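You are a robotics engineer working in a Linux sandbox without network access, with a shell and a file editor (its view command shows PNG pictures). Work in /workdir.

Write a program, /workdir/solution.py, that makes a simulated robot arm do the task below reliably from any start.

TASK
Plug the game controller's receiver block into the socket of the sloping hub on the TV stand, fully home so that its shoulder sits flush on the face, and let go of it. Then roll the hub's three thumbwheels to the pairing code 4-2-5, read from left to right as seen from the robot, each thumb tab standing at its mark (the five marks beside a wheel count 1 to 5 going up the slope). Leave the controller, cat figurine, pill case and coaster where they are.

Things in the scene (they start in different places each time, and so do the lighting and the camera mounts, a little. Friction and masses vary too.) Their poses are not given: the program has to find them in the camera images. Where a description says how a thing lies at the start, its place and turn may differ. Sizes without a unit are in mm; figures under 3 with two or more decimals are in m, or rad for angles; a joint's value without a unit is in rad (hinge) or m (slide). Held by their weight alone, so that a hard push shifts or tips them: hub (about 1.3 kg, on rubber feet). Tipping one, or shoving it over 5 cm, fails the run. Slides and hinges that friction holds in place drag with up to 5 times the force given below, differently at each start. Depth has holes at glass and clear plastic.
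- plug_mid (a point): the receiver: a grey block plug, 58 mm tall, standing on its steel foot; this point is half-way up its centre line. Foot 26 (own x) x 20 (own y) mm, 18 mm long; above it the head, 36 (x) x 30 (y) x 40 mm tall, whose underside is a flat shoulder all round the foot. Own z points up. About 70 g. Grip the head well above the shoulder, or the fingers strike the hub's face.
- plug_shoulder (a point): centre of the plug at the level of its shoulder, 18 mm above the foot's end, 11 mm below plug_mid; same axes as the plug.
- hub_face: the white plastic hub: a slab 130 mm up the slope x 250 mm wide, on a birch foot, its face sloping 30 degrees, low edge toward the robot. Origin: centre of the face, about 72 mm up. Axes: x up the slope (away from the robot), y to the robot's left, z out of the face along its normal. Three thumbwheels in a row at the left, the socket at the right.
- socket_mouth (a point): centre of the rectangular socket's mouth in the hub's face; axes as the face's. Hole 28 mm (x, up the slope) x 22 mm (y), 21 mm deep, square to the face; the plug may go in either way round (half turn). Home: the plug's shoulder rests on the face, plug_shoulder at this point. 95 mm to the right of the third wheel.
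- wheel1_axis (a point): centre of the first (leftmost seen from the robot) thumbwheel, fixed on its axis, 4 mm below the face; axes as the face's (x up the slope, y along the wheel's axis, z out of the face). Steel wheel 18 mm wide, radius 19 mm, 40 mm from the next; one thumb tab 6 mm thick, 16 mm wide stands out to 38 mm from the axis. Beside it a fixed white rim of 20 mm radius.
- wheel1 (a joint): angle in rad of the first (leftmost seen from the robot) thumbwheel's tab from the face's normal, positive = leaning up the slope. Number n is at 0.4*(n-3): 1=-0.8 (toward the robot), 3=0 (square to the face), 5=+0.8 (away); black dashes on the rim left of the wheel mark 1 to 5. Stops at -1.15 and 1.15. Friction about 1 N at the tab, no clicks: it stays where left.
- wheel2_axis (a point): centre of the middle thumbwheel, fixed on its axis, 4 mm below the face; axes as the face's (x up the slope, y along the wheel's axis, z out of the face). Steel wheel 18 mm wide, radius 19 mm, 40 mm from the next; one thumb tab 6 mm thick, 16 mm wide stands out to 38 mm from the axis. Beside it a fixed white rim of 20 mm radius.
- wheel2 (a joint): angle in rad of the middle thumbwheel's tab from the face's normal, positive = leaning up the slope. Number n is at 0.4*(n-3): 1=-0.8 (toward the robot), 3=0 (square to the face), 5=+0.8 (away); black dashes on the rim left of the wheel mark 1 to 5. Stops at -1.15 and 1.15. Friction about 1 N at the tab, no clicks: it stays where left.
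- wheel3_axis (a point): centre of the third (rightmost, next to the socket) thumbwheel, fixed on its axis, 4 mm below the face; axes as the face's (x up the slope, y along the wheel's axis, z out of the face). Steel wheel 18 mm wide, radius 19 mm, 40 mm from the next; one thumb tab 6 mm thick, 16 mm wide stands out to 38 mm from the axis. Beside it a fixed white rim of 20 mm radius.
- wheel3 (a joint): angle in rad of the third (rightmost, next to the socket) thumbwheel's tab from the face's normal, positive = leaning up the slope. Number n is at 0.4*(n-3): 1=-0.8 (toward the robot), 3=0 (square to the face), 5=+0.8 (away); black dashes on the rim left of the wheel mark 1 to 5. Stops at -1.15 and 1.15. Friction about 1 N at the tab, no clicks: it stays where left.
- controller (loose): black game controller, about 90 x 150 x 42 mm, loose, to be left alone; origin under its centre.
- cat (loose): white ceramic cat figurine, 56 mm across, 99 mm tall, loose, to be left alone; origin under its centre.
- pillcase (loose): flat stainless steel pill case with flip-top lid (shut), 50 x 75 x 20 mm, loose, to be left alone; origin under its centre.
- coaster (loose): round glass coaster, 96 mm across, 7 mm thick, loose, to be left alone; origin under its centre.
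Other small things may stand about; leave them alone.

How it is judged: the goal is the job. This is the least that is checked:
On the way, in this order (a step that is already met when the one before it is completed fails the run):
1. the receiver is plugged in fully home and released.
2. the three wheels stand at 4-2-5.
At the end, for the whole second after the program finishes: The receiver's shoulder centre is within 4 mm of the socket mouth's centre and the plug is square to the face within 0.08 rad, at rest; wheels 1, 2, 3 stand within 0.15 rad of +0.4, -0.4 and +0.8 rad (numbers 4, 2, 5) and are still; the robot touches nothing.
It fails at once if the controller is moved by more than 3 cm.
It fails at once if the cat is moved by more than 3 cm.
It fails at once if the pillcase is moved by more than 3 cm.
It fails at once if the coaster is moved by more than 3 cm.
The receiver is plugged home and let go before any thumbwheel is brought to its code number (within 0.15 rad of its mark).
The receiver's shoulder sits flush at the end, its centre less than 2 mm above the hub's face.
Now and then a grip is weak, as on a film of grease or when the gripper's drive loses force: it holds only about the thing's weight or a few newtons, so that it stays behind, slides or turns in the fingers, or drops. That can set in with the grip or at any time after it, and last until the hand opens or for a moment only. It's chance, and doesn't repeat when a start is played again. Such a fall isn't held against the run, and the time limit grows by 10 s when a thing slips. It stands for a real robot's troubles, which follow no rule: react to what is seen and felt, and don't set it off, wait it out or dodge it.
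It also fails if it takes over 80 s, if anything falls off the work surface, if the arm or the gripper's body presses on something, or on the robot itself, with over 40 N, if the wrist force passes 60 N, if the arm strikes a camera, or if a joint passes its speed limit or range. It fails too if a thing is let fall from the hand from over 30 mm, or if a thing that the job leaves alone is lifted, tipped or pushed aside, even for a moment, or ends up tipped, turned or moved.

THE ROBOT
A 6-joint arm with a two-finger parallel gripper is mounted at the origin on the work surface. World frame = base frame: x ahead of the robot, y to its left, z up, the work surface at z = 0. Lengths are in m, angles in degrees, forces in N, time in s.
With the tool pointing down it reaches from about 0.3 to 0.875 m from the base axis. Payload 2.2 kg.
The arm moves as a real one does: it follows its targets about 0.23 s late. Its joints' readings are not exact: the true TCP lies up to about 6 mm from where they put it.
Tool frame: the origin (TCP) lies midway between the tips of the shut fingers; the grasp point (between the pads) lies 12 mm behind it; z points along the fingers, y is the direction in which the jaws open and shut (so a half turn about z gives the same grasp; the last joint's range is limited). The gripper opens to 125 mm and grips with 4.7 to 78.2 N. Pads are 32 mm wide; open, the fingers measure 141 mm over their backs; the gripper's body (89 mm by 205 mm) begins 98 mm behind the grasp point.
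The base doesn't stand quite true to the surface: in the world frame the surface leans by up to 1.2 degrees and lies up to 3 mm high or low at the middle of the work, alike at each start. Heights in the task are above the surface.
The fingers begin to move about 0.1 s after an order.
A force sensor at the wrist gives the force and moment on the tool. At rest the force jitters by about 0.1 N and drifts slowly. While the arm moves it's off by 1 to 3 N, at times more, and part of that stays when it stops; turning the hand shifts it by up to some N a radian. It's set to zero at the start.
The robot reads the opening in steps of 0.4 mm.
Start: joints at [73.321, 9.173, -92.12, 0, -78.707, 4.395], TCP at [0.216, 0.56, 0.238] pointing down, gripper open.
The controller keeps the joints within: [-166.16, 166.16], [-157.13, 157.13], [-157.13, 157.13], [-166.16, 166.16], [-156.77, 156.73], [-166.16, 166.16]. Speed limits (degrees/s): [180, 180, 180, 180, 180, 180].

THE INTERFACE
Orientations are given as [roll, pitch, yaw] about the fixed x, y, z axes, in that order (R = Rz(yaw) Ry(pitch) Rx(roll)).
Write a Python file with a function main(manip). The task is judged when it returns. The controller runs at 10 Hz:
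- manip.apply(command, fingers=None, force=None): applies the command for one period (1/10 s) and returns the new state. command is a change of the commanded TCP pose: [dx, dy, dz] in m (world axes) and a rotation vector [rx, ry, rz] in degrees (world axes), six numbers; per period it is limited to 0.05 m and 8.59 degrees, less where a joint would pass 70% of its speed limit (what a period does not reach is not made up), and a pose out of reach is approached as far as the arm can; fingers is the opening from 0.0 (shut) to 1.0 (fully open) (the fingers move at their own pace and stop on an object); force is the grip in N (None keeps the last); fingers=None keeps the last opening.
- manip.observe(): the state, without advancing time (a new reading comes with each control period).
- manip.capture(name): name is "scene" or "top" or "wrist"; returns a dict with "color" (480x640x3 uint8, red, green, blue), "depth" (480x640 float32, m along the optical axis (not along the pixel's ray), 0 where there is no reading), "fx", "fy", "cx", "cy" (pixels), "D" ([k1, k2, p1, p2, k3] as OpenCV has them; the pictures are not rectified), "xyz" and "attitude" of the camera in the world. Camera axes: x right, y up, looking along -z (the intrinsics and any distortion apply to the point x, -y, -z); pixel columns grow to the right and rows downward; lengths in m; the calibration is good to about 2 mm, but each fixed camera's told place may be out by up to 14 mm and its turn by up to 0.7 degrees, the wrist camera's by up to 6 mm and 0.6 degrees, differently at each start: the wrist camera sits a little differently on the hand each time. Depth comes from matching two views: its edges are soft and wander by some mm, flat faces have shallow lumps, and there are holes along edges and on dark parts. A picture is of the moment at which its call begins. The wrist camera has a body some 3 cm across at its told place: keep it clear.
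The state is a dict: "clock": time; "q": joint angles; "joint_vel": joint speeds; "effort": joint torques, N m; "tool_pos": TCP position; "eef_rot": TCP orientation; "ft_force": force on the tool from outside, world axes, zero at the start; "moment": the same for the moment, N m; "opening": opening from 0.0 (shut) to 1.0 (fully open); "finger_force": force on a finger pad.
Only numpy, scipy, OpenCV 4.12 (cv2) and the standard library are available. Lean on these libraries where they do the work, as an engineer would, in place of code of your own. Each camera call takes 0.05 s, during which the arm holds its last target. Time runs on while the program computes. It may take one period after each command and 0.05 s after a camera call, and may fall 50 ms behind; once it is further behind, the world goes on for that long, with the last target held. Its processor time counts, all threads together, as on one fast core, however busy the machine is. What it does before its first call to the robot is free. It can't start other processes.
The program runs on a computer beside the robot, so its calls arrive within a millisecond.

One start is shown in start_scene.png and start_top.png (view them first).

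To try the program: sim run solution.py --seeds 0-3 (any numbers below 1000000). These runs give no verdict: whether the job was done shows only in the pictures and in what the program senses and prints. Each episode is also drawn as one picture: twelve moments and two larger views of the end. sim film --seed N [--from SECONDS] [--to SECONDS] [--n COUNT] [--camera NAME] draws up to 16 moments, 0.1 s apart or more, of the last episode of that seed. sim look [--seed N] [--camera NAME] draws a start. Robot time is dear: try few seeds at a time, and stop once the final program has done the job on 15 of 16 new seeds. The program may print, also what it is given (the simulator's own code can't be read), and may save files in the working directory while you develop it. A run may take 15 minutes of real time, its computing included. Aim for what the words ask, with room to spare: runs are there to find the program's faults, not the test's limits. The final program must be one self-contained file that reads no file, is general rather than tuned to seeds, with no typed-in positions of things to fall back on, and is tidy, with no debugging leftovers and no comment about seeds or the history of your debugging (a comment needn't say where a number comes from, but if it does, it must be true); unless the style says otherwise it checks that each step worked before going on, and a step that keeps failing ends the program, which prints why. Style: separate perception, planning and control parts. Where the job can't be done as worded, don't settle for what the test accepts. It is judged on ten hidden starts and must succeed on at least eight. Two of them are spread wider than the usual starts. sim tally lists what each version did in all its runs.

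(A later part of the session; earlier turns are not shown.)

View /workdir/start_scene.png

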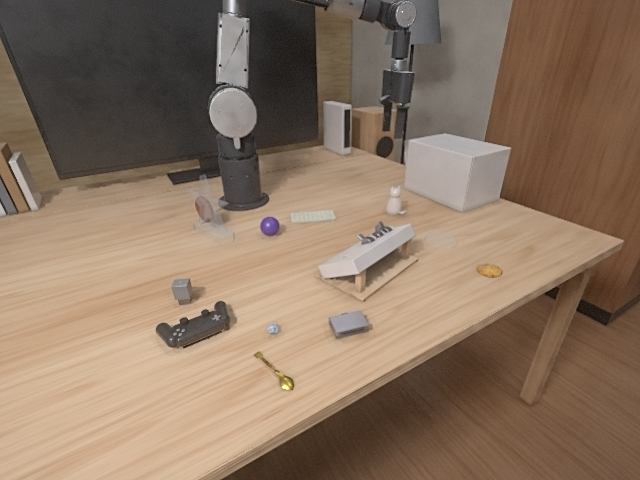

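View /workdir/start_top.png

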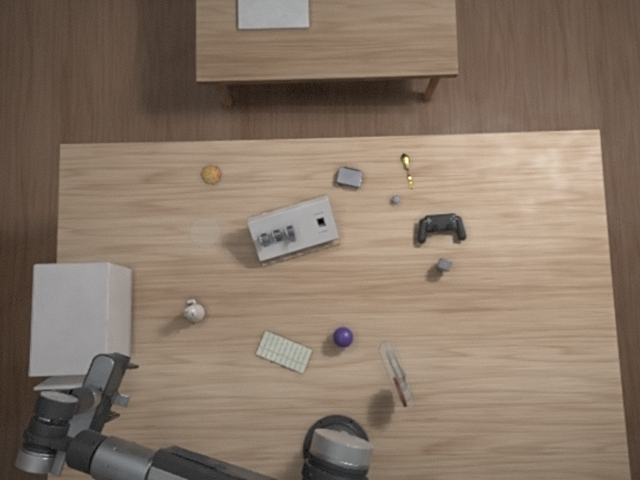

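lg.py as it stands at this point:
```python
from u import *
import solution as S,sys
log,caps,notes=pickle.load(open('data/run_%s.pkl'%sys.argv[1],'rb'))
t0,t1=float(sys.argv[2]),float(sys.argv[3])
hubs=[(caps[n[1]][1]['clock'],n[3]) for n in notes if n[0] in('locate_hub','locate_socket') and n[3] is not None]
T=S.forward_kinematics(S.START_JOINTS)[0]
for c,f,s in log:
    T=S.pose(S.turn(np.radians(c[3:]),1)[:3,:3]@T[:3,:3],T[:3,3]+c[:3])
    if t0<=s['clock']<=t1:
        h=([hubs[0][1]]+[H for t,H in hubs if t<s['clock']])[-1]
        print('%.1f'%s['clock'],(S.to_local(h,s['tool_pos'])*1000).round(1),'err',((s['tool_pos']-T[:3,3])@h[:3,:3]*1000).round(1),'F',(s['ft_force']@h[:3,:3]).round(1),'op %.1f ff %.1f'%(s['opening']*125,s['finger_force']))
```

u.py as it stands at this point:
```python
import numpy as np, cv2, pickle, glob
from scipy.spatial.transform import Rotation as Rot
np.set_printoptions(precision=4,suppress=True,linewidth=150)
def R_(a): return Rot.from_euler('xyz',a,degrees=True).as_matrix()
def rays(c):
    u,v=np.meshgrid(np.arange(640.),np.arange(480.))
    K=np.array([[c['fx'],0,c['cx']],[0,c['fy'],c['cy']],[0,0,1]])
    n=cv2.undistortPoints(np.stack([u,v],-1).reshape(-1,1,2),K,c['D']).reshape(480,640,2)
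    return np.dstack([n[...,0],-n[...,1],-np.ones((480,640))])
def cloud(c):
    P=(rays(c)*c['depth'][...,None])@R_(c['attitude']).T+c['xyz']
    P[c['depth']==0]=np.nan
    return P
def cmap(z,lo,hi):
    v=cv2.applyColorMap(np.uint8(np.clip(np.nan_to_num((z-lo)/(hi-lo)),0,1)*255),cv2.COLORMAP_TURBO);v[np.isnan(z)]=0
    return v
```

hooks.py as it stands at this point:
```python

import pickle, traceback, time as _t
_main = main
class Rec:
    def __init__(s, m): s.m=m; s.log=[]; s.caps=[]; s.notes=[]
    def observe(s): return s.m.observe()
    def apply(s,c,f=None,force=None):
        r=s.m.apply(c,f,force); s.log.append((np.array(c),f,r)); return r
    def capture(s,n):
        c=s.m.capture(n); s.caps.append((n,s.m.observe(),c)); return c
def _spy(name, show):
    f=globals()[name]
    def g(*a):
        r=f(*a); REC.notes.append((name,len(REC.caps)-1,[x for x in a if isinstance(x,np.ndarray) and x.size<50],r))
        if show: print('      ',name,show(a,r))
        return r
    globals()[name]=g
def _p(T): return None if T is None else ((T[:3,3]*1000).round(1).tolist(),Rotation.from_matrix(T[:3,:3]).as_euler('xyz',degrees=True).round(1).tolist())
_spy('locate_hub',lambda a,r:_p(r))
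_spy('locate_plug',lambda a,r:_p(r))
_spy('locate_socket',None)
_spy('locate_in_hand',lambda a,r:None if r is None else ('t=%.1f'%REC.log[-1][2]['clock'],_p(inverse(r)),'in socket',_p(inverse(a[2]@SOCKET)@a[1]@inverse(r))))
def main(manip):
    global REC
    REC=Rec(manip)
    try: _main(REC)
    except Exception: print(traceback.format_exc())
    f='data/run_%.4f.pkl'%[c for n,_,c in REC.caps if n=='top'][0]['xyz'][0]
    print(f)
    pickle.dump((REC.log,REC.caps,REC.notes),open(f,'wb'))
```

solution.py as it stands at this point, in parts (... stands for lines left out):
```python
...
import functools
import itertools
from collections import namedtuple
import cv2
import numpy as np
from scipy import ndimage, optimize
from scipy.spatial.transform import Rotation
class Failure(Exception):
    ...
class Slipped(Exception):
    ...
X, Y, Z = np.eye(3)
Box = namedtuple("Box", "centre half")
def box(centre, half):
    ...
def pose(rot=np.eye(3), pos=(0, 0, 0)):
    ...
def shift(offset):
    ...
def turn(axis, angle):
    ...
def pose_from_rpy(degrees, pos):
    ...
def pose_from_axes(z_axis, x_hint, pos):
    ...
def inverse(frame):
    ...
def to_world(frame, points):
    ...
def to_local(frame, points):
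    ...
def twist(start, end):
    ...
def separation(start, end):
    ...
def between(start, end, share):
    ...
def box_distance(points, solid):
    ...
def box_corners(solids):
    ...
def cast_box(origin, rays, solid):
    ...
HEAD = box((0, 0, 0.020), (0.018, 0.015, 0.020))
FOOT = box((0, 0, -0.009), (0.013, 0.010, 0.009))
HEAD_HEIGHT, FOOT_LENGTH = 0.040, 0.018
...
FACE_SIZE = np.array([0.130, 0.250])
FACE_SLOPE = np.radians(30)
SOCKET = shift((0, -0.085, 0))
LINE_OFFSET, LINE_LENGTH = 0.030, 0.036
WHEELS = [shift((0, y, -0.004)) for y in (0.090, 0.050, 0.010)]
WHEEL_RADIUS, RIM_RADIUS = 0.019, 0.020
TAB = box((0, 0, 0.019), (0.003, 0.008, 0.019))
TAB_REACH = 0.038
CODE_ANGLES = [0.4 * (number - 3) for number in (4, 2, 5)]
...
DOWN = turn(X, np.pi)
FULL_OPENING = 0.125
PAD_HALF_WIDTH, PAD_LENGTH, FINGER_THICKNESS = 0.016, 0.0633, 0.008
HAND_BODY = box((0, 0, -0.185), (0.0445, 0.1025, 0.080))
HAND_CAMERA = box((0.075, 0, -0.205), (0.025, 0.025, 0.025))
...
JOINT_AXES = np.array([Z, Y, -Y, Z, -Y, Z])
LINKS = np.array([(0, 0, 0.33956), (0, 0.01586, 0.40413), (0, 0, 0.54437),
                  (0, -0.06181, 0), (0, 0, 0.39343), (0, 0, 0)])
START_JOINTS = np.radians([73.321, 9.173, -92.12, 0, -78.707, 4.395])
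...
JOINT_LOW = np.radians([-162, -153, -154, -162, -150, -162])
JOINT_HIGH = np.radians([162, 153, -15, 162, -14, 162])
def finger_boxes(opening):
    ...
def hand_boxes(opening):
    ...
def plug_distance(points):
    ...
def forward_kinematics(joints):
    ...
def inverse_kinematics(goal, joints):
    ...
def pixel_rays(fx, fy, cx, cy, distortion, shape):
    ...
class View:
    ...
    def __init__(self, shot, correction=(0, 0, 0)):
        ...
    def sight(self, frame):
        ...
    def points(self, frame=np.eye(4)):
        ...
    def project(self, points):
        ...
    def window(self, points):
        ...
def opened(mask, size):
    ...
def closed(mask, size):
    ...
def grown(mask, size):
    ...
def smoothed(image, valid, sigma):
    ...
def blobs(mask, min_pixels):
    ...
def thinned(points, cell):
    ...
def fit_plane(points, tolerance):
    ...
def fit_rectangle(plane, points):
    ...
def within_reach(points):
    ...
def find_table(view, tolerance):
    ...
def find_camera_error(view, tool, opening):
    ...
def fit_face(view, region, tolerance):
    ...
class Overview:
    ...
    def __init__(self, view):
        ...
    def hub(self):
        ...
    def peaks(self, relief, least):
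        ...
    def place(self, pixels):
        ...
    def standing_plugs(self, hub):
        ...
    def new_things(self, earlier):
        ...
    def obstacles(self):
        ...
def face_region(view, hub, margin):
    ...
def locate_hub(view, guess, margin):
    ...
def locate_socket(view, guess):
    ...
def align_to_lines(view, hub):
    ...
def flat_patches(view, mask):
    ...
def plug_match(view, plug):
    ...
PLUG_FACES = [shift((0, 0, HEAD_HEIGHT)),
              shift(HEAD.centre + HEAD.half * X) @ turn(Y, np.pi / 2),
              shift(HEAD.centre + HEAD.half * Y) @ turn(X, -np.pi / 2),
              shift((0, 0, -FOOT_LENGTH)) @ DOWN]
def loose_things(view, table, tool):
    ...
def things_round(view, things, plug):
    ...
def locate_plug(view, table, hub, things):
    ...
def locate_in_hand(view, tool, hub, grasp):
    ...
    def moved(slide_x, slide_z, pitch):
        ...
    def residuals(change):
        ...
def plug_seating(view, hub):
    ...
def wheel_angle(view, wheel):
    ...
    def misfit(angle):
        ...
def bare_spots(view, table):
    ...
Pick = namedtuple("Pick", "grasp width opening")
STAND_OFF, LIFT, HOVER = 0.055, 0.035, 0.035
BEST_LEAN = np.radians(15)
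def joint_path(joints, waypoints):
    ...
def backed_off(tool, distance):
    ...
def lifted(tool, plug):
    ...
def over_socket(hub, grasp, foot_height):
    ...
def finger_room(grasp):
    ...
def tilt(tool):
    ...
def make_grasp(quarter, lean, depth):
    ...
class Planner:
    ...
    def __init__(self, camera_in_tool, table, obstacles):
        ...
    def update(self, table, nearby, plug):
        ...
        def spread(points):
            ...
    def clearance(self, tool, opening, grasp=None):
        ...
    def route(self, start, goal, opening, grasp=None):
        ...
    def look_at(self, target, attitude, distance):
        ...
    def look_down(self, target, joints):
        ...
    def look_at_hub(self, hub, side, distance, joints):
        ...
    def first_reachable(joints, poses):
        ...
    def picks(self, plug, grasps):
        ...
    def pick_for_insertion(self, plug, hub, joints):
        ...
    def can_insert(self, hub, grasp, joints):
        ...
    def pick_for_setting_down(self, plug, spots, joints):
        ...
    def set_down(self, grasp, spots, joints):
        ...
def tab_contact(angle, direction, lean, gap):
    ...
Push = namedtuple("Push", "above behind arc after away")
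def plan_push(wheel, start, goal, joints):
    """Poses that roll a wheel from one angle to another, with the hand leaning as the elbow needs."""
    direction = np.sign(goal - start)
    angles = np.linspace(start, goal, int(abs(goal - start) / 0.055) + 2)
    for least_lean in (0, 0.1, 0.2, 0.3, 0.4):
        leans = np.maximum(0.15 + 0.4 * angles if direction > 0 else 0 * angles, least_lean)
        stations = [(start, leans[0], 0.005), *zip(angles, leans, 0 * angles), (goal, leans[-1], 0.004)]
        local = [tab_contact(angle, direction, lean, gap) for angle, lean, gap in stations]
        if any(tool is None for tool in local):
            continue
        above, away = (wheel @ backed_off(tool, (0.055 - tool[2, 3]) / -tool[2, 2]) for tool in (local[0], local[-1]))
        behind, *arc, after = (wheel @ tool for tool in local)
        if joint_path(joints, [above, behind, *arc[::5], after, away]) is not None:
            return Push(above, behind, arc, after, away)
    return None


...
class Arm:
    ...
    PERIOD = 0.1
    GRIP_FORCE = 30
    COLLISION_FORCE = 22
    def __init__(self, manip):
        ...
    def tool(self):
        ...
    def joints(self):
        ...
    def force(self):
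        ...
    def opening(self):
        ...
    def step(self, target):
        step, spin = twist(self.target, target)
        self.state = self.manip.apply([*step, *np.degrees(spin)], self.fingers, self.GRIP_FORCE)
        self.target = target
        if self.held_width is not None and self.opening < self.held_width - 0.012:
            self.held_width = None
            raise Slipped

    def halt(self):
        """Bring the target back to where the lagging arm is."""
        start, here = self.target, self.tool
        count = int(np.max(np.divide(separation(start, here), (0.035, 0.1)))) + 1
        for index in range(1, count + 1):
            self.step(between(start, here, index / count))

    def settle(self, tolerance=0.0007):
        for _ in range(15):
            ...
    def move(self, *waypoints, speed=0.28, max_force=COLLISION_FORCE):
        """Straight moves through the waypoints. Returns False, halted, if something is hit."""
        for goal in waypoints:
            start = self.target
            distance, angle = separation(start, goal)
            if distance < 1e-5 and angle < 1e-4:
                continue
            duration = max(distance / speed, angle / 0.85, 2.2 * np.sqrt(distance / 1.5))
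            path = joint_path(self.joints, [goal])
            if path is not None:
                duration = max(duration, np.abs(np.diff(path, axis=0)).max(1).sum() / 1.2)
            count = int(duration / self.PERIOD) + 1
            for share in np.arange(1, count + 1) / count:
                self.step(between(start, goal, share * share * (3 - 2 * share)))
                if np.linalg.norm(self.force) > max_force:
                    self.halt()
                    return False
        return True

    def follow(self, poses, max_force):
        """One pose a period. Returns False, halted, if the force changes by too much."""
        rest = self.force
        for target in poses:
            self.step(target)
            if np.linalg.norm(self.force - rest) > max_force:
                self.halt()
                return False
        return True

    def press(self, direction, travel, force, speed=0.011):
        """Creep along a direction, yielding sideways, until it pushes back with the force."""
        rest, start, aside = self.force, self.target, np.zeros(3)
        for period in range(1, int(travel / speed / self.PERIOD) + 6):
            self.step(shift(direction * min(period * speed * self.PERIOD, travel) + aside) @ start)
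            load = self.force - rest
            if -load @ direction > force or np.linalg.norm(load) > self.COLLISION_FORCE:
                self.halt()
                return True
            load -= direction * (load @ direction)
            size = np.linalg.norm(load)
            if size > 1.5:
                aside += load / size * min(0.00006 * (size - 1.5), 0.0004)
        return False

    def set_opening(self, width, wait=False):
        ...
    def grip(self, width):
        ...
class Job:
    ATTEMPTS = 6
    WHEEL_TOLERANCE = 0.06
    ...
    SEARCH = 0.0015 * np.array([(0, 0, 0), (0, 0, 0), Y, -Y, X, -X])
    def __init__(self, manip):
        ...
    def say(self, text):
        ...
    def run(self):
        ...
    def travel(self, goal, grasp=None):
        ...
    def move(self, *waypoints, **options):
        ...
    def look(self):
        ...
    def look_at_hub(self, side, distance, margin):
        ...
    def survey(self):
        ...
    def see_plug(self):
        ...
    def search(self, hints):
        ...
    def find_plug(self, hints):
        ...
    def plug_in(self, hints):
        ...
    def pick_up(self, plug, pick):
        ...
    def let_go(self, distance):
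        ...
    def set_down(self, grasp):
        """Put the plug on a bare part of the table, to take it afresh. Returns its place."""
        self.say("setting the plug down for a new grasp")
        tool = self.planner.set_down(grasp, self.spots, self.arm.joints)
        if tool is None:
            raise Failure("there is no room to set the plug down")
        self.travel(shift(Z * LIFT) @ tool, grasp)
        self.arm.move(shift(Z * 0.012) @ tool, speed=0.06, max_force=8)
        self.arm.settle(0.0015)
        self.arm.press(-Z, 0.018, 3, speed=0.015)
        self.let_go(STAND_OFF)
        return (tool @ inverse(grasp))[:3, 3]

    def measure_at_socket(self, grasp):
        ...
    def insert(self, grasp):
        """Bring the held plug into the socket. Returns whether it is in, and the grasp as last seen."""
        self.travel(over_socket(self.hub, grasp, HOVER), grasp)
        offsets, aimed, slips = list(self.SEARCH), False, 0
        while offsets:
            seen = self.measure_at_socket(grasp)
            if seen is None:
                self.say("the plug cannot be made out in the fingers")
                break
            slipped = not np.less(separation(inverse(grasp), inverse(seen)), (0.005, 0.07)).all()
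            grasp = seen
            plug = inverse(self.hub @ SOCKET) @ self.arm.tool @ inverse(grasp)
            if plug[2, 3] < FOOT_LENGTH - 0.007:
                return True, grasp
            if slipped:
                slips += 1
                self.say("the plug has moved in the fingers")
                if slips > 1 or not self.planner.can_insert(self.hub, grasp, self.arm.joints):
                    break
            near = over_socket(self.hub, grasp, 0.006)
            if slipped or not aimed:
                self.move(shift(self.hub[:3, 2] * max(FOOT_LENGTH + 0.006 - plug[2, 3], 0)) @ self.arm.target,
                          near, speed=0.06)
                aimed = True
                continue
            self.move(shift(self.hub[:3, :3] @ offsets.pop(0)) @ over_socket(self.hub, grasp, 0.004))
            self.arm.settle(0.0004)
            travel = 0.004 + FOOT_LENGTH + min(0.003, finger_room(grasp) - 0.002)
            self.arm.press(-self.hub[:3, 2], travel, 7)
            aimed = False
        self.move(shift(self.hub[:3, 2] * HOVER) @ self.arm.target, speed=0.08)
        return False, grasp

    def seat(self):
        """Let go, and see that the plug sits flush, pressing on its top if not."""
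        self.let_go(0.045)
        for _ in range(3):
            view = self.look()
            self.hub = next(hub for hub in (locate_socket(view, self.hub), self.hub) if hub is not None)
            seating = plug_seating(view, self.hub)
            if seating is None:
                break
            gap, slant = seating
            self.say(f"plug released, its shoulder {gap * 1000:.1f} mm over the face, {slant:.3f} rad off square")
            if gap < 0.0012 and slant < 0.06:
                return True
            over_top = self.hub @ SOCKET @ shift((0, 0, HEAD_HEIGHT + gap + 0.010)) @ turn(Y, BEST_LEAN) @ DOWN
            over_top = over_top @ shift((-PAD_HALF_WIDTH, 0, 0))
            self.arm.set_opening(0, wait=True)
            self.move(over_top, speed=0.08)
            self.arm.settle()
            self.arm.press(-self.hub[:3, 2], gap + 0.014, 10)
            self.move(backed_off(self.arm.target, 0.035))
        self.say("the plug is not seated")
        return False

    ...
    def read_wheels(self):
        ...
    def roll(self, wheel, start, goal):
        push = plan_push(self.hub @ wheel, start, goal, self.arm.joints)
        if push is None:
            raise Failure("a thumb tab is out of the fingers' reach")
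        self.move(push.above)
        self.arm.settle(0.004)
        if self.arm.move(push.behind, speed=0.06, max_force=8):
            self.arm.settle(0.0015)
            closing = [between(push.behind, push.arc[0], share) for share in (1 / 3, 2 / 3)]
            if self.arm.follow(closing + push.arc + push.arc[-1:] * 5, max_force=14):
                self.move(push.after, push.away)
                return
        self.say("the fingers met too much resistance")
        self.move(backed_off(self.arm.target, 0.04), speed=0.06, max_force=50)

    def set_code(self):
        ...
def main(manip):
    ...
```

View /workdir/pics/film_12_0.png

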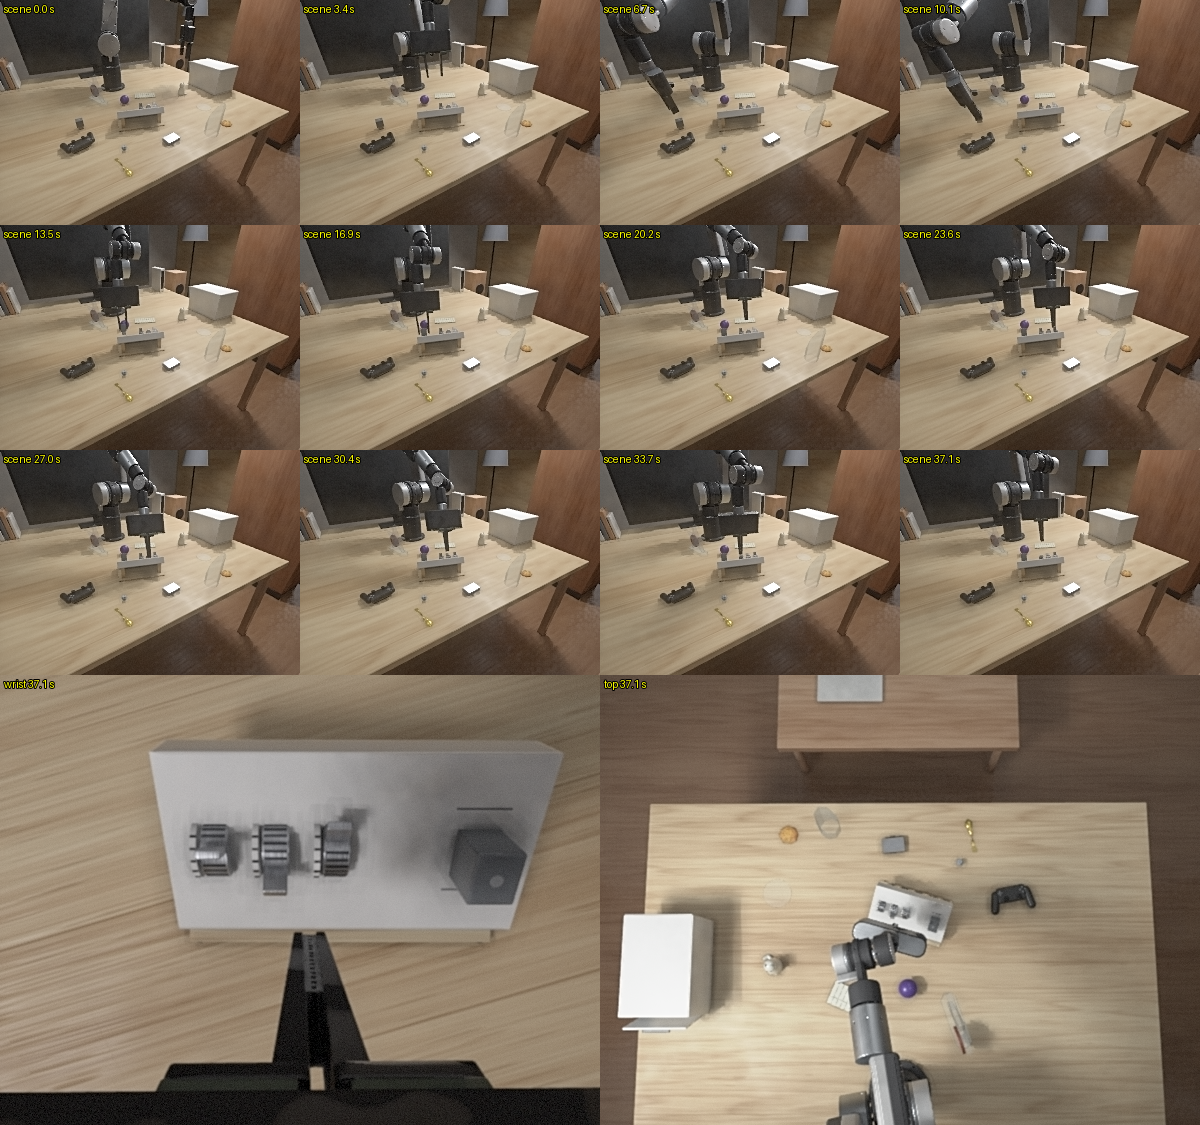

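```bash
cd /workdir; python3 - <<'E'
s=open('solution.py').read()
s=s.replace("(goal, leans[-1], 0.004)]","(goal, leans[-1], 0.006)]").replace("(0.055 - tool[2, 3])","(0.060 - tool[2, 3])")
s=s.replace("""                self.move(push.after, push.away)
""","""                self.move(push.after)
                self.arm.settle(0.002)
                self.move(push.away)
""")
s=s.replace('''    def halt(self):
        """Bring the target back to where the lagging arm is."""
        start, here = self.target, self.tool
''','''    def halt(self, relief=(0, 0, 0)):
        """Bring the target back to where the lagging arm is."""
        start, here = self.target, shift(relief) @ self.tool
''')
s=s.replace('''                self.halt()
                return True
            load -=''','''                self.halt(-0.0005 * direction)
                return True
            load -=''')
s=s.replace("speed=0.011):","speed=0.009):").replace("travel, 7)","travel, 6)")
open('solution.py','w').write(s)
E
cat solution.py hooks.py > dev.py; sim run dev.py --seeds 1-4
```

```text
seed 1: ran (39.19 s, 0.44 s of it while the program computed)
  peaks (forces smoothed over 0.04 s; joint_speed as a share of its limit): {'wrist_N': 19.65, 'joint_speed': 0.44}
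  printed:
           locate_hub ([571.7, 216.0, 71.3], [0.1, -30.8, 15.5])
           locate_plug ([357.6, -274.5, 8.7], [-0.4, -0.7, 90.7])
           locate_plug ([358.0, -274.1, 9.0], [-0.6, -0.8, 90.3])
           locate_in_hand ('t=13.5', ([4.3, -0.0, 15.8], [180.0, 15.4, 0.0]), 'in socket', ([-0.1, -0.9, 53.2], [-0.1, -0.4, -0.0]))
           locate_in_hand ('t=14.6', ([4.1, -0.0, 15.9], [180.0, 15.4, 0.0]), 'in socket', ([-0.1, 0.3, 24.2], [0.1, -0.2, 0.1]))
           locate_in_hand ('t=18.2', ([4.1, -0.0, 15.9], [180.0, 15.2, 0.0]), 'in socket', ([-0.1, -0.1, -0.0], [-0.1, 0.4, 0.0]))
     19.9 s  plug released, its shoulder -0.0 mm over the face, 0.020 rad off square
           locate_hub ([572.1, 216.5, 71.7], [0.2, -30.8, 15.2])
     21.3 s  wheels at -0.45, +0.15, +0.02 rad
           locate_hub ([572.2, 216.7, 71.8], [0.3, -30.9, 15.1])
     37.8 s  wheels at +0.36, -0.43, +0.81 rad
     37.8 s  done: the plug is home and the wheels show the code
    data/run_0.3200.pkl
seed 2: ran (39.04 s, 0.49 s of it while the program computed)
  peaks (forces smoothed over 0.04 s; joint_speed as a share of its limit): {'wrist_N': 24.59, 'joint_speed': 0.5}
  printed:
           locate_hub ([498.9, 14.6, 68.1], [0.4, -30.6, -14.9])
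           locate_plug ([526.5, -196.6, 11.8], [0.1, 0.5, -147.5])
           locate_plug ([526.5, -194.6, 12.2], [0.2, 0.8, -148.5])
           locate_in_hand ('t=11.5', ([1.5, -0.0, 16.2], [-180.0, 5.2, 0.0]), 'in socket', ([-0.2, -1.7, 53.8], [-0.1, -0.4, -0.0]))
           locate_in_hand ('t=12.5', ([1.3, -0.0, 16.3], [-180.0, 5.2, 0.0]), 'in socket', ([0.2, -0.4, 24.2], [-0.0, -0.0, 0.0]))
           locate_in_hand ('t=16.0', ([1.5, -0.0, 16.1], [-180.0, 5.4, 0.0]), 'in socket', ([0.1, -0.3, -0.0], [-0.0, -0.1, -0.0]))
     17.5 s  plug released, its shoulder 0.1 mm over the face, 0.013 rad off square
           locate_hub ([498.9, 15.5, 68.7], [0.4, -30.7, -14.9])
     19.0 s  wheels at -0.68, +0.63, -0.23 rad
           locate_hub ([498.9, 15.5, 68.6], [0.4, -30.7, -14.8])
     37.6 s  wheels at +0.37, -0.41, +0.83 rad
     37.6 s  done: the plug is home and the wheels show the code
    data/run_0.3382.pkl
seed 3: ran (38.47 s, 0.52 s of it while the program computed)
  peaks (forces smoothed over 0.04 s; joint_speed as a share of its limit): {'wrist_N': 15.23, 'joint_speed': 0.36}
  printed:
           locate_hub ([456.8, 61.2, 67.9], [0.7, -30.6, 2.1])
           locate_plug ([529.1, -374.0, 10.0], [-0.6, 0.7, -156.1])
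           locate_plug ([529.0, -374.0, 10.4], [0.5, -0.6, 21.3])
           locate_in_hand ('t=12.0', ([5.2, -0.0, 15.4], [180.0, 15.4, 0.0]), 'in socket', ([0.1, -0.7, 53.2], [-0.1, -0.4, -0.0]))
           locate_in_hand ('t=13.1', ([5.4, -0.0, 15.4], [180.0, 15.4, 0.0]), 'in socket', ([0.4, -0.1, 24.1], [0.0, -0.1, 0.0]))
           locate_in_hand ('t=16.5', ([5.3, -0.0, 15.4], [180.0, 15.6, 0.0]), 'in socket', ([-0.3, -0.2, -0.0], [-0.0, -0.1, 0.0]))
     18.1 s  plug released, its shoulder 0.0 mm over the face, 0.017 rad off square
           locate_hub ([457.5, 61.1, 68.3], [0.8, -30.7, 2.0])
     19.5 s  wheels at -0.32, +0.19, -0.43 rad
           locate_hub ([457.2, 61.1, 68.2], [0.7, -30.7, 2.2])
     37.0 s  wheels at +0.38, -0.41, +0.82 rad
     37.0 s  done: the plug is home and the wheels show the code
    data/run_0.3503.pkl
seed 4: ran (37.3 s, 0.45 s of it while the program computed)
  peaks (forces smoothed over 0.04 s; joint_speed as a share of its limit): {'wrist_N': 3.76, 'joint_speed': 0.38}
  printed:
           locate_hub ([580.9, 88.4, 69.2], [0.6, -30.6, -14.6])
           locate_plug ([502.2, -364.2, 8.4], [-0.7, -0.3, 132.6])
           locate_plug ([502.2, -364.3, 9.4], [-0.9, -0.4, 127.2])
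           locate_in_hand ('t=11.3', ([4.7, -0.0, 15.7], [180.0, 15.8, 0.0]), 'in socket', ([-0.0, -1.1, 52.6], [-0.1, -0.9, -0.0]))
           locate_in_hand ('t=12.4', ([4.7, -0.0, 15.7], [180.0, 15.9, 0.0]), 'in socket', ([0.2, 0.1, 24.2], [0.0, -0.3, 0.0]))
           locate_in_hand ('t=16.6', ([3.3, -0.0, 13.0], [180.0, 16.2, 0.0]), 'in socket', ([-0.4, -0.1, -0.0], [0.0, -0.4, 0.0]))
     18.3 s  plug released, its shoulder 0.0 mm over the face, 0.009 rad off square
           locate_hub ([581.4, 88.4, 69.8], [0.7, -30.5, -14.8])
     19.7 s  wheels at -0.20, +0.55, +0.21 rad
           locate_hub ([581.6, 88.7, 69.9], [0.8, -30.5, -14.9])
     35.9 s  wheels at +0.34, -0.45, +0.83 rad
     35.9 s  done: the plug is home and the wheels show the code
    data/run_0.3227.pkl
seed 1 drawn, picture: /workdir/pics/film_16_1.png
seed 2 drawn, picture: /workdir/pics/film_16_2.png
seed 3 drawn, picture: /workdir/pics/film_16_3.png
seed 4 drawn, picture: /workdir/pics/film_16_4.png
4 run
```

```bash
cd /workdir; python3 lg.py 0.3227 7.6 25 | awk 'NR%3==0'; python3 lg.py 0.3382 15.3 16.5; cat > ov.py <<'E'
from u import *
import solution as S,sys
ims=[]
for f in sys.argv[1:]:
    log,caps,notes=pickle.load(open('data/run_%s.pkl'%f,'rb'))
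    tool=lambda s:S.pose_from_rpy(s['eef_rot'],s['tool_pos'])
    e=S.find_camera_error(S.View(caps[0][2]),tool(caps[0][1]),.125)
    n=[n for n in notes if n[0]=='locate_hub'][-1];_,s,c=caps[n[1]];v=S.View(c,-tool(s)[:3,:3]@e);hub=n[3]
    im=cv2.resize(c['color'][130:260,150:380,::-1],None,fx=4,fy=4,interpolation=cv2.INTER_CUBIC)
    def pt(T,p,col): cv2.circle(im,tuple(np.round((v.project(S.to_world(T,p))-[150,130]+.5)*4-.5).astype(int)),2,col,-1)
    for w,g in zip(S.WHEELS,S.CODE_ANGLES):
        a=S.wheel_angle(v,hub@w)
        for x in(-.003,.003):
            for y in(-.008,.008): pt(hub@w@S.turn(S.Y,a),(x,y,.038),(0,0,255))
        for k in range(-2,3): pt(hub@w@S.turn(S.Y,.4*k),(0,.0135,.02),(0,255,0))
    ims.append(im)
cv2.imwrite('m.png',np.vstack([np.hstack(ims[i:i+2]) for i in range(0,len(ims),2)]))
E
python3 ov.py 0.3200 0.3382 0.3503 0.3227
```

View /workdir/m.png

```text
7.8 [  18.3 -461.4  -41.3] err [ 8.5 -3.2 10.2] F [ 0.6  0.9 -0.5] op 50.1 ff 0.0
8.1 [  10.7 -458.8  -50.5] err [ 0.9 -0.6  1. ] F [ 0.8  0.7 -0.3] op 50.1 ff 0.0
8.4 [  10.1 -458.3  -51.3] err [ 0.3 -0.1  0.2] F [ 0.5  1.5 -0. ] op 32.9 ff 0.0
8.7 [  10.1 -458.3  -51.4] err [-1.6 -0.1 -3. ] F [1.1 0.9 0.1] op 29.9 ff 12.9
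9.0 [  13.7 -457.2  -41.3] err [-11.9   1.2 -16.9] F [-0.5  0.5 -0.3] op 29.9 ff 12.6
9.3 [  27.4 -457.4  -23.5] err [  1.5 -19.7  -7.2] F [ 1.7 -1.1 -1.5] op 29.9 ff 12.6
9.6 [  25.  -413.7  -10.1] err [  5.8 -64.2 -15.2] F [ 1.8  0.1 -0.7] op 29.9 ff 12.6
9.9 [  20.5 -314.7   15.2] err [ 10.3 -82.8 -18.4] F [ 1.5 -0.1 -0.9] op 29.9 ff 12.6
10.2 [  11.4 -200.5   43.7] err [  9.  -71.4 -14.8] F [-0.4  3.2 -1.5] op 29.9 ff 12.6
10.5 [   2.6 -113.7   65.1] err [  3.6 -28.7  -4.1] F [-1.3  1.4 -0.5] op 29.9 ff 12.6
10.8 [ -0.2 -87.3  70.2] err [ 0.8 -2.3  1.1] F [-0.2  0.5 -0.8] op 29.9 ff 12.6
11.1 [ -0.5 -85.9  69.4] err [ 0.5 -0.9  0.3] F [ 0.   0.7 -0.8] op 29.9 ff 12.6
11.5 [ -0.6 -85.8  68.9] err [ 0.  -0.2  2.9] F [-0.2  0.8 -0.5] op 29.9 ff 12.6
11.8 [ -1.7 -85.   58.1] err [-1.4  0.1 14.7] F [ 0.4  0.8 -0.5] op 29.9 ff 12.6
12.1 [ -1.2 -85.4  42.3] err [-0.9 -0.4  1.9] F [ 0.1  0.7 -1.2] op 29.9 ff 12.6
12.4 [ -0.1 -84.9  40.8] err [0.2 0.1 0.4] F [-0.1  0.9 -0.7] op 29.9 ff 12.6
12.7 [  0.1 -84.8  38.9] err [0.3 0.2 0.5] F [-0.3  0.7 -0.8] op 29.9 ff 12.6
13.0 [  0.2 -84.8  38.4] err [ 0.4  0.2 -0.1] F [ 0.   0.6 -0.6] op 29.9 ff 12.6
13.3 [ -0.1 -84.9  38.4] err [ 0.1  0.1 -0. ] F [-0.2  0.8 -0.3] op 29.9 ff 12.6
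13.6 [ -0.7 -85.3  37.6] err [-0.5 -0.3  1.9] F [-0.2  1.3 -0.5] op 29.9 ff 12.6
13.9 [ -0.5 -85.1  35. ] err [-0.3 -0.1  2. ] F [-0.   0.6 -0.9] op 29.9 ff 12.6
14.2 [ -0.3 -84.9  32.3] err [-0.1  0.1  1.9] F [-0.2  0.7 -0.8] op 29.9 ff 12.6
14.5 [ -0.3 -84.9  29.6] err [-0.1  0.1  1.9] F [-0.3  0.7 -0.4] op 29.9 ff 12.6
14.8 [ -0.2 -85.   26.9] err [-0.1  0.   1.9] F [ 0.1  0.8 -0.5] op 29.9 ff 12.6
15.1 [ -0.2 -85.   24.2] err [-0.   0.   1.9] F [-0.1  0.6 -1.3] op 29.9 ff 12.6
15.4 [ -0.2 -85.   21.5] err [-0.   0.   1.9] F [-0.1  0.9 -0.2] op 29.9 ff 12.6
15.7 [ -0.2 -85.   18.8] err [-0.  -0.   1.9] F [-0.3  0.6 -0.7] op 29.9 ff 12.6
16.0 [ -0.1 -85.   16.2] err [0. 0. 2.] F [-0.3  0.4  1.1] op 29.9 ff 12.6
16.3 [  0.1 -85.   13.9] err [0.3 0.  0.4] F [-0.2  0.1  1. ] op 29.9 ff 12.6
16.6 [  0.  -85.   13.5] err [0.2 0.  0.1] F [0.4 0.3 1.2] op 29.9 ff 12.6
17.0 [ -0.2 -85.2  13.2] err [ 0.  -0.  -0.1] F [-0.1  0.5  0.2] op 45.6 ff 0.0
17.3 [ -0.5 -85.8  14.7] err [ -6.4  -0.6 -20.2] F [-0.5  0.6 -0.6] op 46.0 ff 0.0
17.6 [ 11.4 -85.2  46. ] err [ -0.7  -0.  -10.5] F [0.7 1.  0.8] op 46.0 ff 0.0
17.9 [ 11.6 -85.3  55.5] err [-0.5 -0.2 -1.1] F [ 0.2  1.1 -0. ] op 46.0 ff 0.0
18.2 [ 11.9 -85.2  56.3] err [-0.2 -0.1 -0.2] F [ 0.5  0.6 -0.2] op 46.0 ff 0.0
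18.5 [ 11.3 -82.5  57.5] err [  3.2 -20.7  -7.2] F [ 0.3 -0.2 -0.3] op 28.8 ff 0.0
18.8 [  5.  -39.   72.6] err [  9.9 -47.3 -16. ] F [-0.2  0.5 -1.3] op 0.4 ff 0.0
19.1 [-5.5 19.4 92.5] err [  3.6 -11.8  -4.1] F [0.6 2.  0.1] op 0.4 ff 0.0
19.4 [-9.  29.9 96.1] err [ 0.1 -1.4 -0.4] F [-0.1  0.5  0.2] op 0.4 ff 0.0
19.7 [-9.  30.7 96.4] err [ 0.1 -0.5 -0.1] F [ 0.2  0.7 -0.1] op 0.4 ff 0.0
20.2 [-9.9 40.6 90. ] err [ 13.  -28.8  19.6] F [2.3 0.  1. ] op 0.4 ff 0.0
20.5 [-24.6  76.2  63.5] err [  5.3 -13.8   7.5] F [-1.2  1.2  0.7] op 0.4 ff 0.0
20.8 [-28.6  89.8  57.2] err [ 1.3 -0.2  1.2] F [-0.2  0.6 -0.2] op 0.4 ff 0.0
21.1 [-29.6  91.3  53.1] err [ 1.4  1.3 12.3] F [-0.2  0.8  0.7] op 0.4 ff 0.0
21.4 [-33.1  89.   34.1] err [-1.1 -1.   8.5] F [ 0.2  1.4 -0.3] op 0.4 ff 0.0
21.7 [-32.2  89.8  26.2] err [-0.2 -0.2  0.7] F [0.1 1.  0.3] op 0.4 ff 0.0
22.0 [-31.3  90.1  25.7] err [-2.6  0.1  0.4] F [0.3 0.6 0.6] op 0.4 ff 0.0
22.3 [-27.6  90.2  25.5] err [-4.3  0.2 -1.8] F [-0.1  1.  -1. ] op 0.4 ff 0.0
22.6 [-22.1  90.   27.5] err [-4.8 -0.  -1.9] F [-1.9  1.4  0. ] op 0.4 ff 1.1
22.9 [-16.3  89.8  29.3] err [-5.1 -0.2 -1.4] F [-1.9  1.1  0.6] op 0.4 ff 1.0
23.2 [-10.7  89.7  30. ] err [-4.8 -0.3 -0.6] F [-1.9  1.4  1.3] op 0.4 ff 1.0
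23.5 [-7.  89.7 30. ] err [-1.  -0.3 -0.6] F [-1.9  1.1  0.8] op 0.4 ff 1.1
23.8 [-6.8 89.6 30.4] err [ 1.9 -0.4 -1.1] F [-2.2  0.7 -1.3] op 0.4 ff 0.9
24.1 [-8.7 89.9 32.3] err [ 2.9 -0.1 -0.1] F [0.7 0.8 0. ] op 0.4 ff 0.0
24.4 [-11.2  90.   32.5] err [-1.5 -0.  -6.1] F [ 0.   0.9 -0.2] op 0.4 ff 0.0
24.7 [-7.2 89.3 47.5] err [-8.   3.5 -8.5] F [-0.5  1.3 -0.3] op 0.4 ff 0.0
25.0 [15.8 73.9 55.4] err [-22.6  19.7  -0.6] F [-0.4 -0.3 -0.6] op 0.4 ff 0.0
15.4 [  0.2 -85.   19.5] err [ 0.  -0.   1.9] F [-0.5  0.1 -0.4] op 29.9 ff 29.9
15.5 [  0.2 -85.   18.6] err [0.  0.  1.9] F [-0.1 -0.3  0.2] op 29.9 ff 29.9
15.6 [  0.2 -85.   17.7] err [0.  0.  1.9] F [-0.5 -0.  -0.1] op 29.9 ff 29.9
15.7 [  0.2 -85.   16.8] err [ 0.  -0.   1.9] F [-0.1 -0.  -0.4] op 29.9 ff 29.9
15.8 [  0.2 -85.   16.3] err [ 0.  -0.   2.3] F [-2.4  0.4 11.3] op 29.9 ff 29.9
15.9 [  0.2 -85.   16.2] err [ 0.  -0.  -0.6] F [-5.   1.5 25. ] op 29.9 ff 30.0
16.0 [  0.2 -85.   16.2] err [ 0.  -0.  -0.6] F [-5.3  1.3 22.6] op 29.9 ff 30.0
16.1 [  0.6 -85.4  16.3] err [ 0.5 -0.1 -0.4] F [-2.6 -0.4  5.3] op 29.9 ff 29.9
16.2 [  1.6 -85.1  16.5] err [ 1.6  0.2 -0.3] F [ 1.1 -0.5  0.1] op 42.2 ff 0.0
16.3 [  1.6 -85.1  16.6] err [ 1.5  0.2 -0.2] F [ 0.3 -0.   0. ] op 45.6 ff 0.0
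16.4 [  1.6 -85.2  16.8] err [1.5 0.1 0.1] F [ 0.1 -0.2 -0.2] op 46.0 ff 0.0
```

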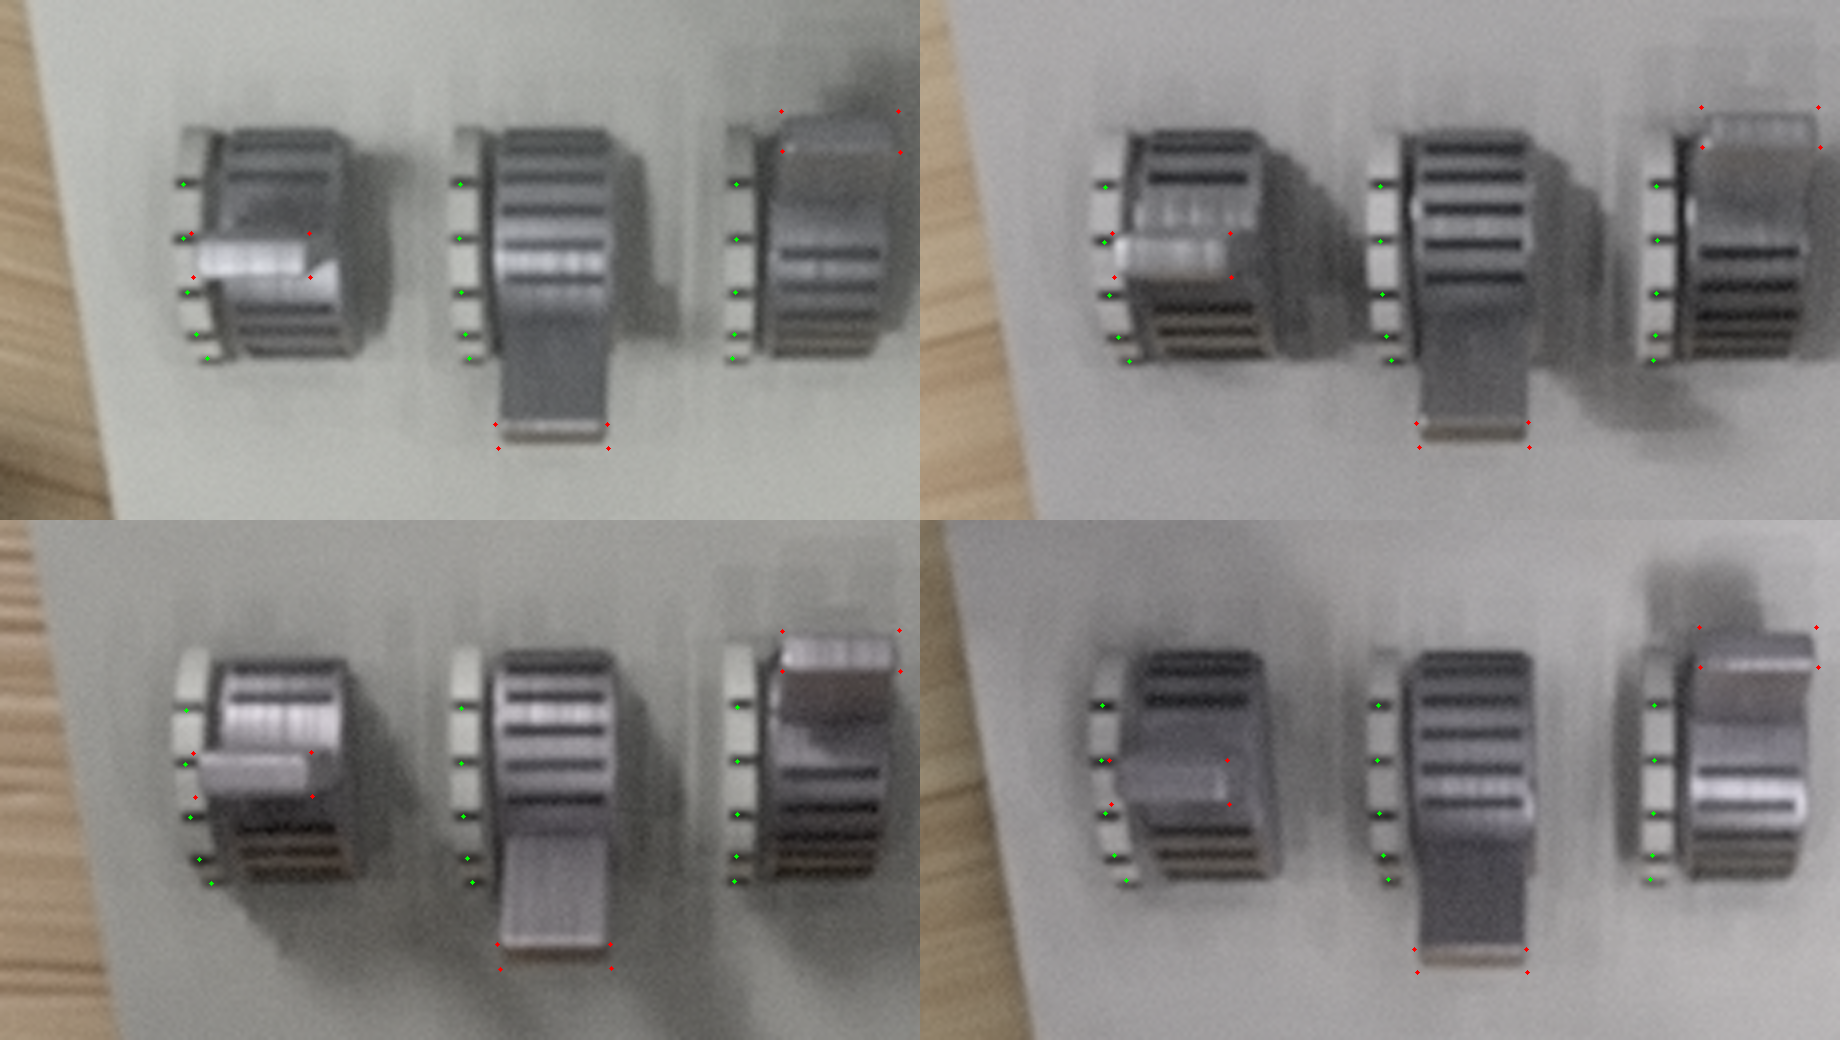

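```bash
cd /workdir; python3 - <<'E'
s=open('solution.py').read()
a=s.index('    def press(');b=s.index('            load = self.force - rest')
s=s[:a]+'''    def close_in(self):
        """Take up what joint friction leaves of the way to the target."""
        goal = self.target
        for period in range(7):
            left = goal[:3, 3] - self.tool[:3, 3]
            self.step(shift(np.clip(left, -0.0015, 0.0015) * (period >= 3)) @ goal)

    def press(self, direction, expected, beyond, force):
        """Creep along a direction, yielding sideways, until it pushes back with the force.

        Contact is expected after the given travel; the arm slows there and goes at most so far beyond.
        """
        rest, start, aside = self.force, self.target, np.zeros(3)
        slow_from, end = expected - 0.0015, expected + beyond
        for travel in np.concatenate([np.arange(0.001, min(slow_from, end), 0.001),
                                      np.arange(slow_from, end, 0.0004), [end] * 4]):
            self.step(shift(direction * travel + aside) @ start)
'''+s[b:]
s=s.replace('''                self.halt(-0.0005 * direction)
                return True
''','''                self.halt(-0.0005 * direction)
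                return
''').replace('''0.0004)
        return False
''','''0.0004)
''')
s=s.replace("self.arm.press(-Z, 0.018, 3, speed=0.015)","self.arm.press(-Z, 0.012, 0.006, 3)")
s=s.replace('''            travel = 0.004 + FOOT_LENGTH + min(0.003, finger_room(grasp) - 0.002)
            self.arm.press(-self.hub[:3, 2], travel, 6)
''','''            self.arm.press(-self.hub[:3, 2], 0.004 + FOOT_LENGTH, min(0.003, finger_room(grasp) - 0.002), 6)
''')
s=s.replace("gap + 0.014, 10)","0.010, gap + 0.003, 10)")
s=s.replace("push.arc + push.arc[-1:] * 5, max_force=14):\n","push.arc, max_force=14):\n                self.arm.close_in()\n")
open('solution.py','w').write(s)
h=open('hooks.py').read()
h=h.replace("        r=s.m.apply(c,f,force);","        f=fault(s,f)\n        r=s.m.apply(c,f,force);")
h+='''
def fault(s,f):
    if not FAULT or not s.log: return f
    st=s.log[-1][2]
    if FAULT[0]=='drop':
        if getattr(s,'n',0) or (st['finger_force']>5 and f==0):
            s.n=getattr(s,'n',0)+1
            if FAULT[1]<=s.n<FAULT[1]+FAULT[2]:
                if s.n==FAULT[1]: print('   INJECT drop at',st['clock'],st['tool_pos'].round(3))
                return 0.3
    return f
'''
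open('hooks.py','w').write(h)
E
cat > dv.sh <<'E'
(cat solution.py; echo "FAULT=$1"; cat hooks.py; [ -n "$3" ] && cat $3) > dev.py; sim run dev.py --seeds $2
E
bash dv.sh "('drop',16,4)" 5-6
```

```text
seed 5: ran (83.83 s, 1.28 s of it while the program computed)
  peaks (forces smoothed over 0.04 s; joint_speed as a share of its limit): {'wrist_N': 12.59, 'joint_speed': 0.68}
  printed:
           locate_hub ([499.5, 51.2, 68.4], [0.8, -30.7, -8.7])
           locate_plug ([302.5, -307.6, 29.0], [178.9, 0.1, 118.3])
           locate_plug ([301.7, -304.8, 8.7], [0.5, 0.4, -64.0])
      9.2 s  setting the plug down for a new grasp
       INJECT drop at 10.1167 [ 0.315 -0.305  0.042]
     10.8 s  the plug slipped out of the fingers
           locate_plug ([307.3, -274.6, 7.4], [83.9, -87.8, -154.8])
           locate_plug ([307.8, -274.5, 7.6], [72.5, -89.3, -142.1])
     20.6 s  setting the plug down for a new grasp
           locate_plug ([255.0, -318.6, 6.2], [86.1, -88.3, -148.6])
           locate_plug ([255.8, -317.4, 6.3], [78.1, -89.4, -137.8])
     35.4 s  setting the plug down for a new grasp
           locate_plug ([314.9, -310.6, 7.3], [104.8, -88.4, -166.9])
           locate_plug ([315.4, -309.8, 7.3], [72.6, -89.4, -131.9])
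     48.8 s  setting the plug down for a new grasp
           locate_plug ([362.5, -279.1, 8.3], [83.8, -89.2, -145.5])
           locate_plug ([363.3, -278.4, 8.5], [127.5, -89.6, 173.4])
     62.2 s  setting the plug down for a new grasp
           locate_plug ([405.2, -232.2, 9.4], [97.8, -88.6, -159.2])
           locate_plug ([405.7, -232.0, 9.9], [49.6, -89.3, -110.3])
     76.3 s  setting the plug down for a new grasp
    Stopped: the plug is not home after 6 attempts.
    data/run_0.3342.pkl
seed 6: stopped at 80.00 s: out of time (80.0 s, 1.42 s of it while the program computed)
  peaks (forces smoothed over 0.04 s; joint_speed as a share of its limit): {'wrist_N': 10.33, 'joint_speed': 0.69}
  printed:
           locate_hub ([534.7, 29.0, 68.8], [0.7, -30.7, -4.9])
           locate_plug ([481.4, -308.6, 32.3], [179.9, 0.4, 128.9])
           locate_plug ([482.0, -304.2, 11.4], [0.8, 0.4, -57.1])
      9.4 s  setting the plug down for a new grasp
       INJECT drop at 10.3 [ 0.488 -0.32   0.045]
     11.0 s  the plug slipped out of the fingers
           locate_plug None
           locate_plug None
           locate_plug None
           locate_plug ([471.2, -292.7, 10.0], [53.8, -89.3, -107.7])
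           locate_plug ([473.1, -292.4, 10.5], [73.5, -88.9, -127.5])
     25.4 s  setting the plug down for a new grasp
           locate_plug ([424.0, -340.7, 30.9], [178.4, -0.2, 118.8])
           locate_plug ([425.2, -339.2, 10.2], [0.9, 0.5, -59.8])
     37.3 s  setting the plug down for a new grasp
           locate_plug ([511.9, -357.0, 10.0], [89.3, -88.5, -150.0])
           locate_plug ([512.6, -356.9, 10.3], [68.8, -89.1, -131.0])
     52.7 s  setting the plug down for a new grasp
           locate_plug ([427.8, -346.7, 8.9], [-0.7, -0.5, 117.6])
           locate_plug ([428.6, -346.4, 9.3], [-0.9, -0.5, 118.7])
           locate_in_hand ('t=66.8', ([4.6, -0.0, 15.7], [180.0, 15.2, 0.0]), 'in socket', ([-0.9, -1.3, 52.8], [-0.1, -0.4, -0.1]))
           locate_in_hand ('t=67.9', ([4.7, -0.0, 15.7], [180.0, 15.3, 0.0]), 'in socket', ([0.2, 0.1, 24.2], [-0.0, -0.2, 0.0]))
           locate_in_hand ('t=71.4', ([4.6, -0.0, 15.7], [180.0, 15.2, 0.0]), 'in socket', ([-0.3, -0.0, 0.0], [0.0, 0.1, 0.0]))
     73.0 s  plug released, its shoulder 0.0 mm over the face, 0.008 rad off square
           locate_hub ([534.7, 29.2, 68.9], [0.6, -30.6, -4.5])
     74.4 s  wheels at -0.31, +0.22, -0.82 rad
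seed 5 drawn, picture: /workdir/pics/film_18_5.png
seed 6 drawn, picture: /workdir/pics/film_18_6.png
2 run
```

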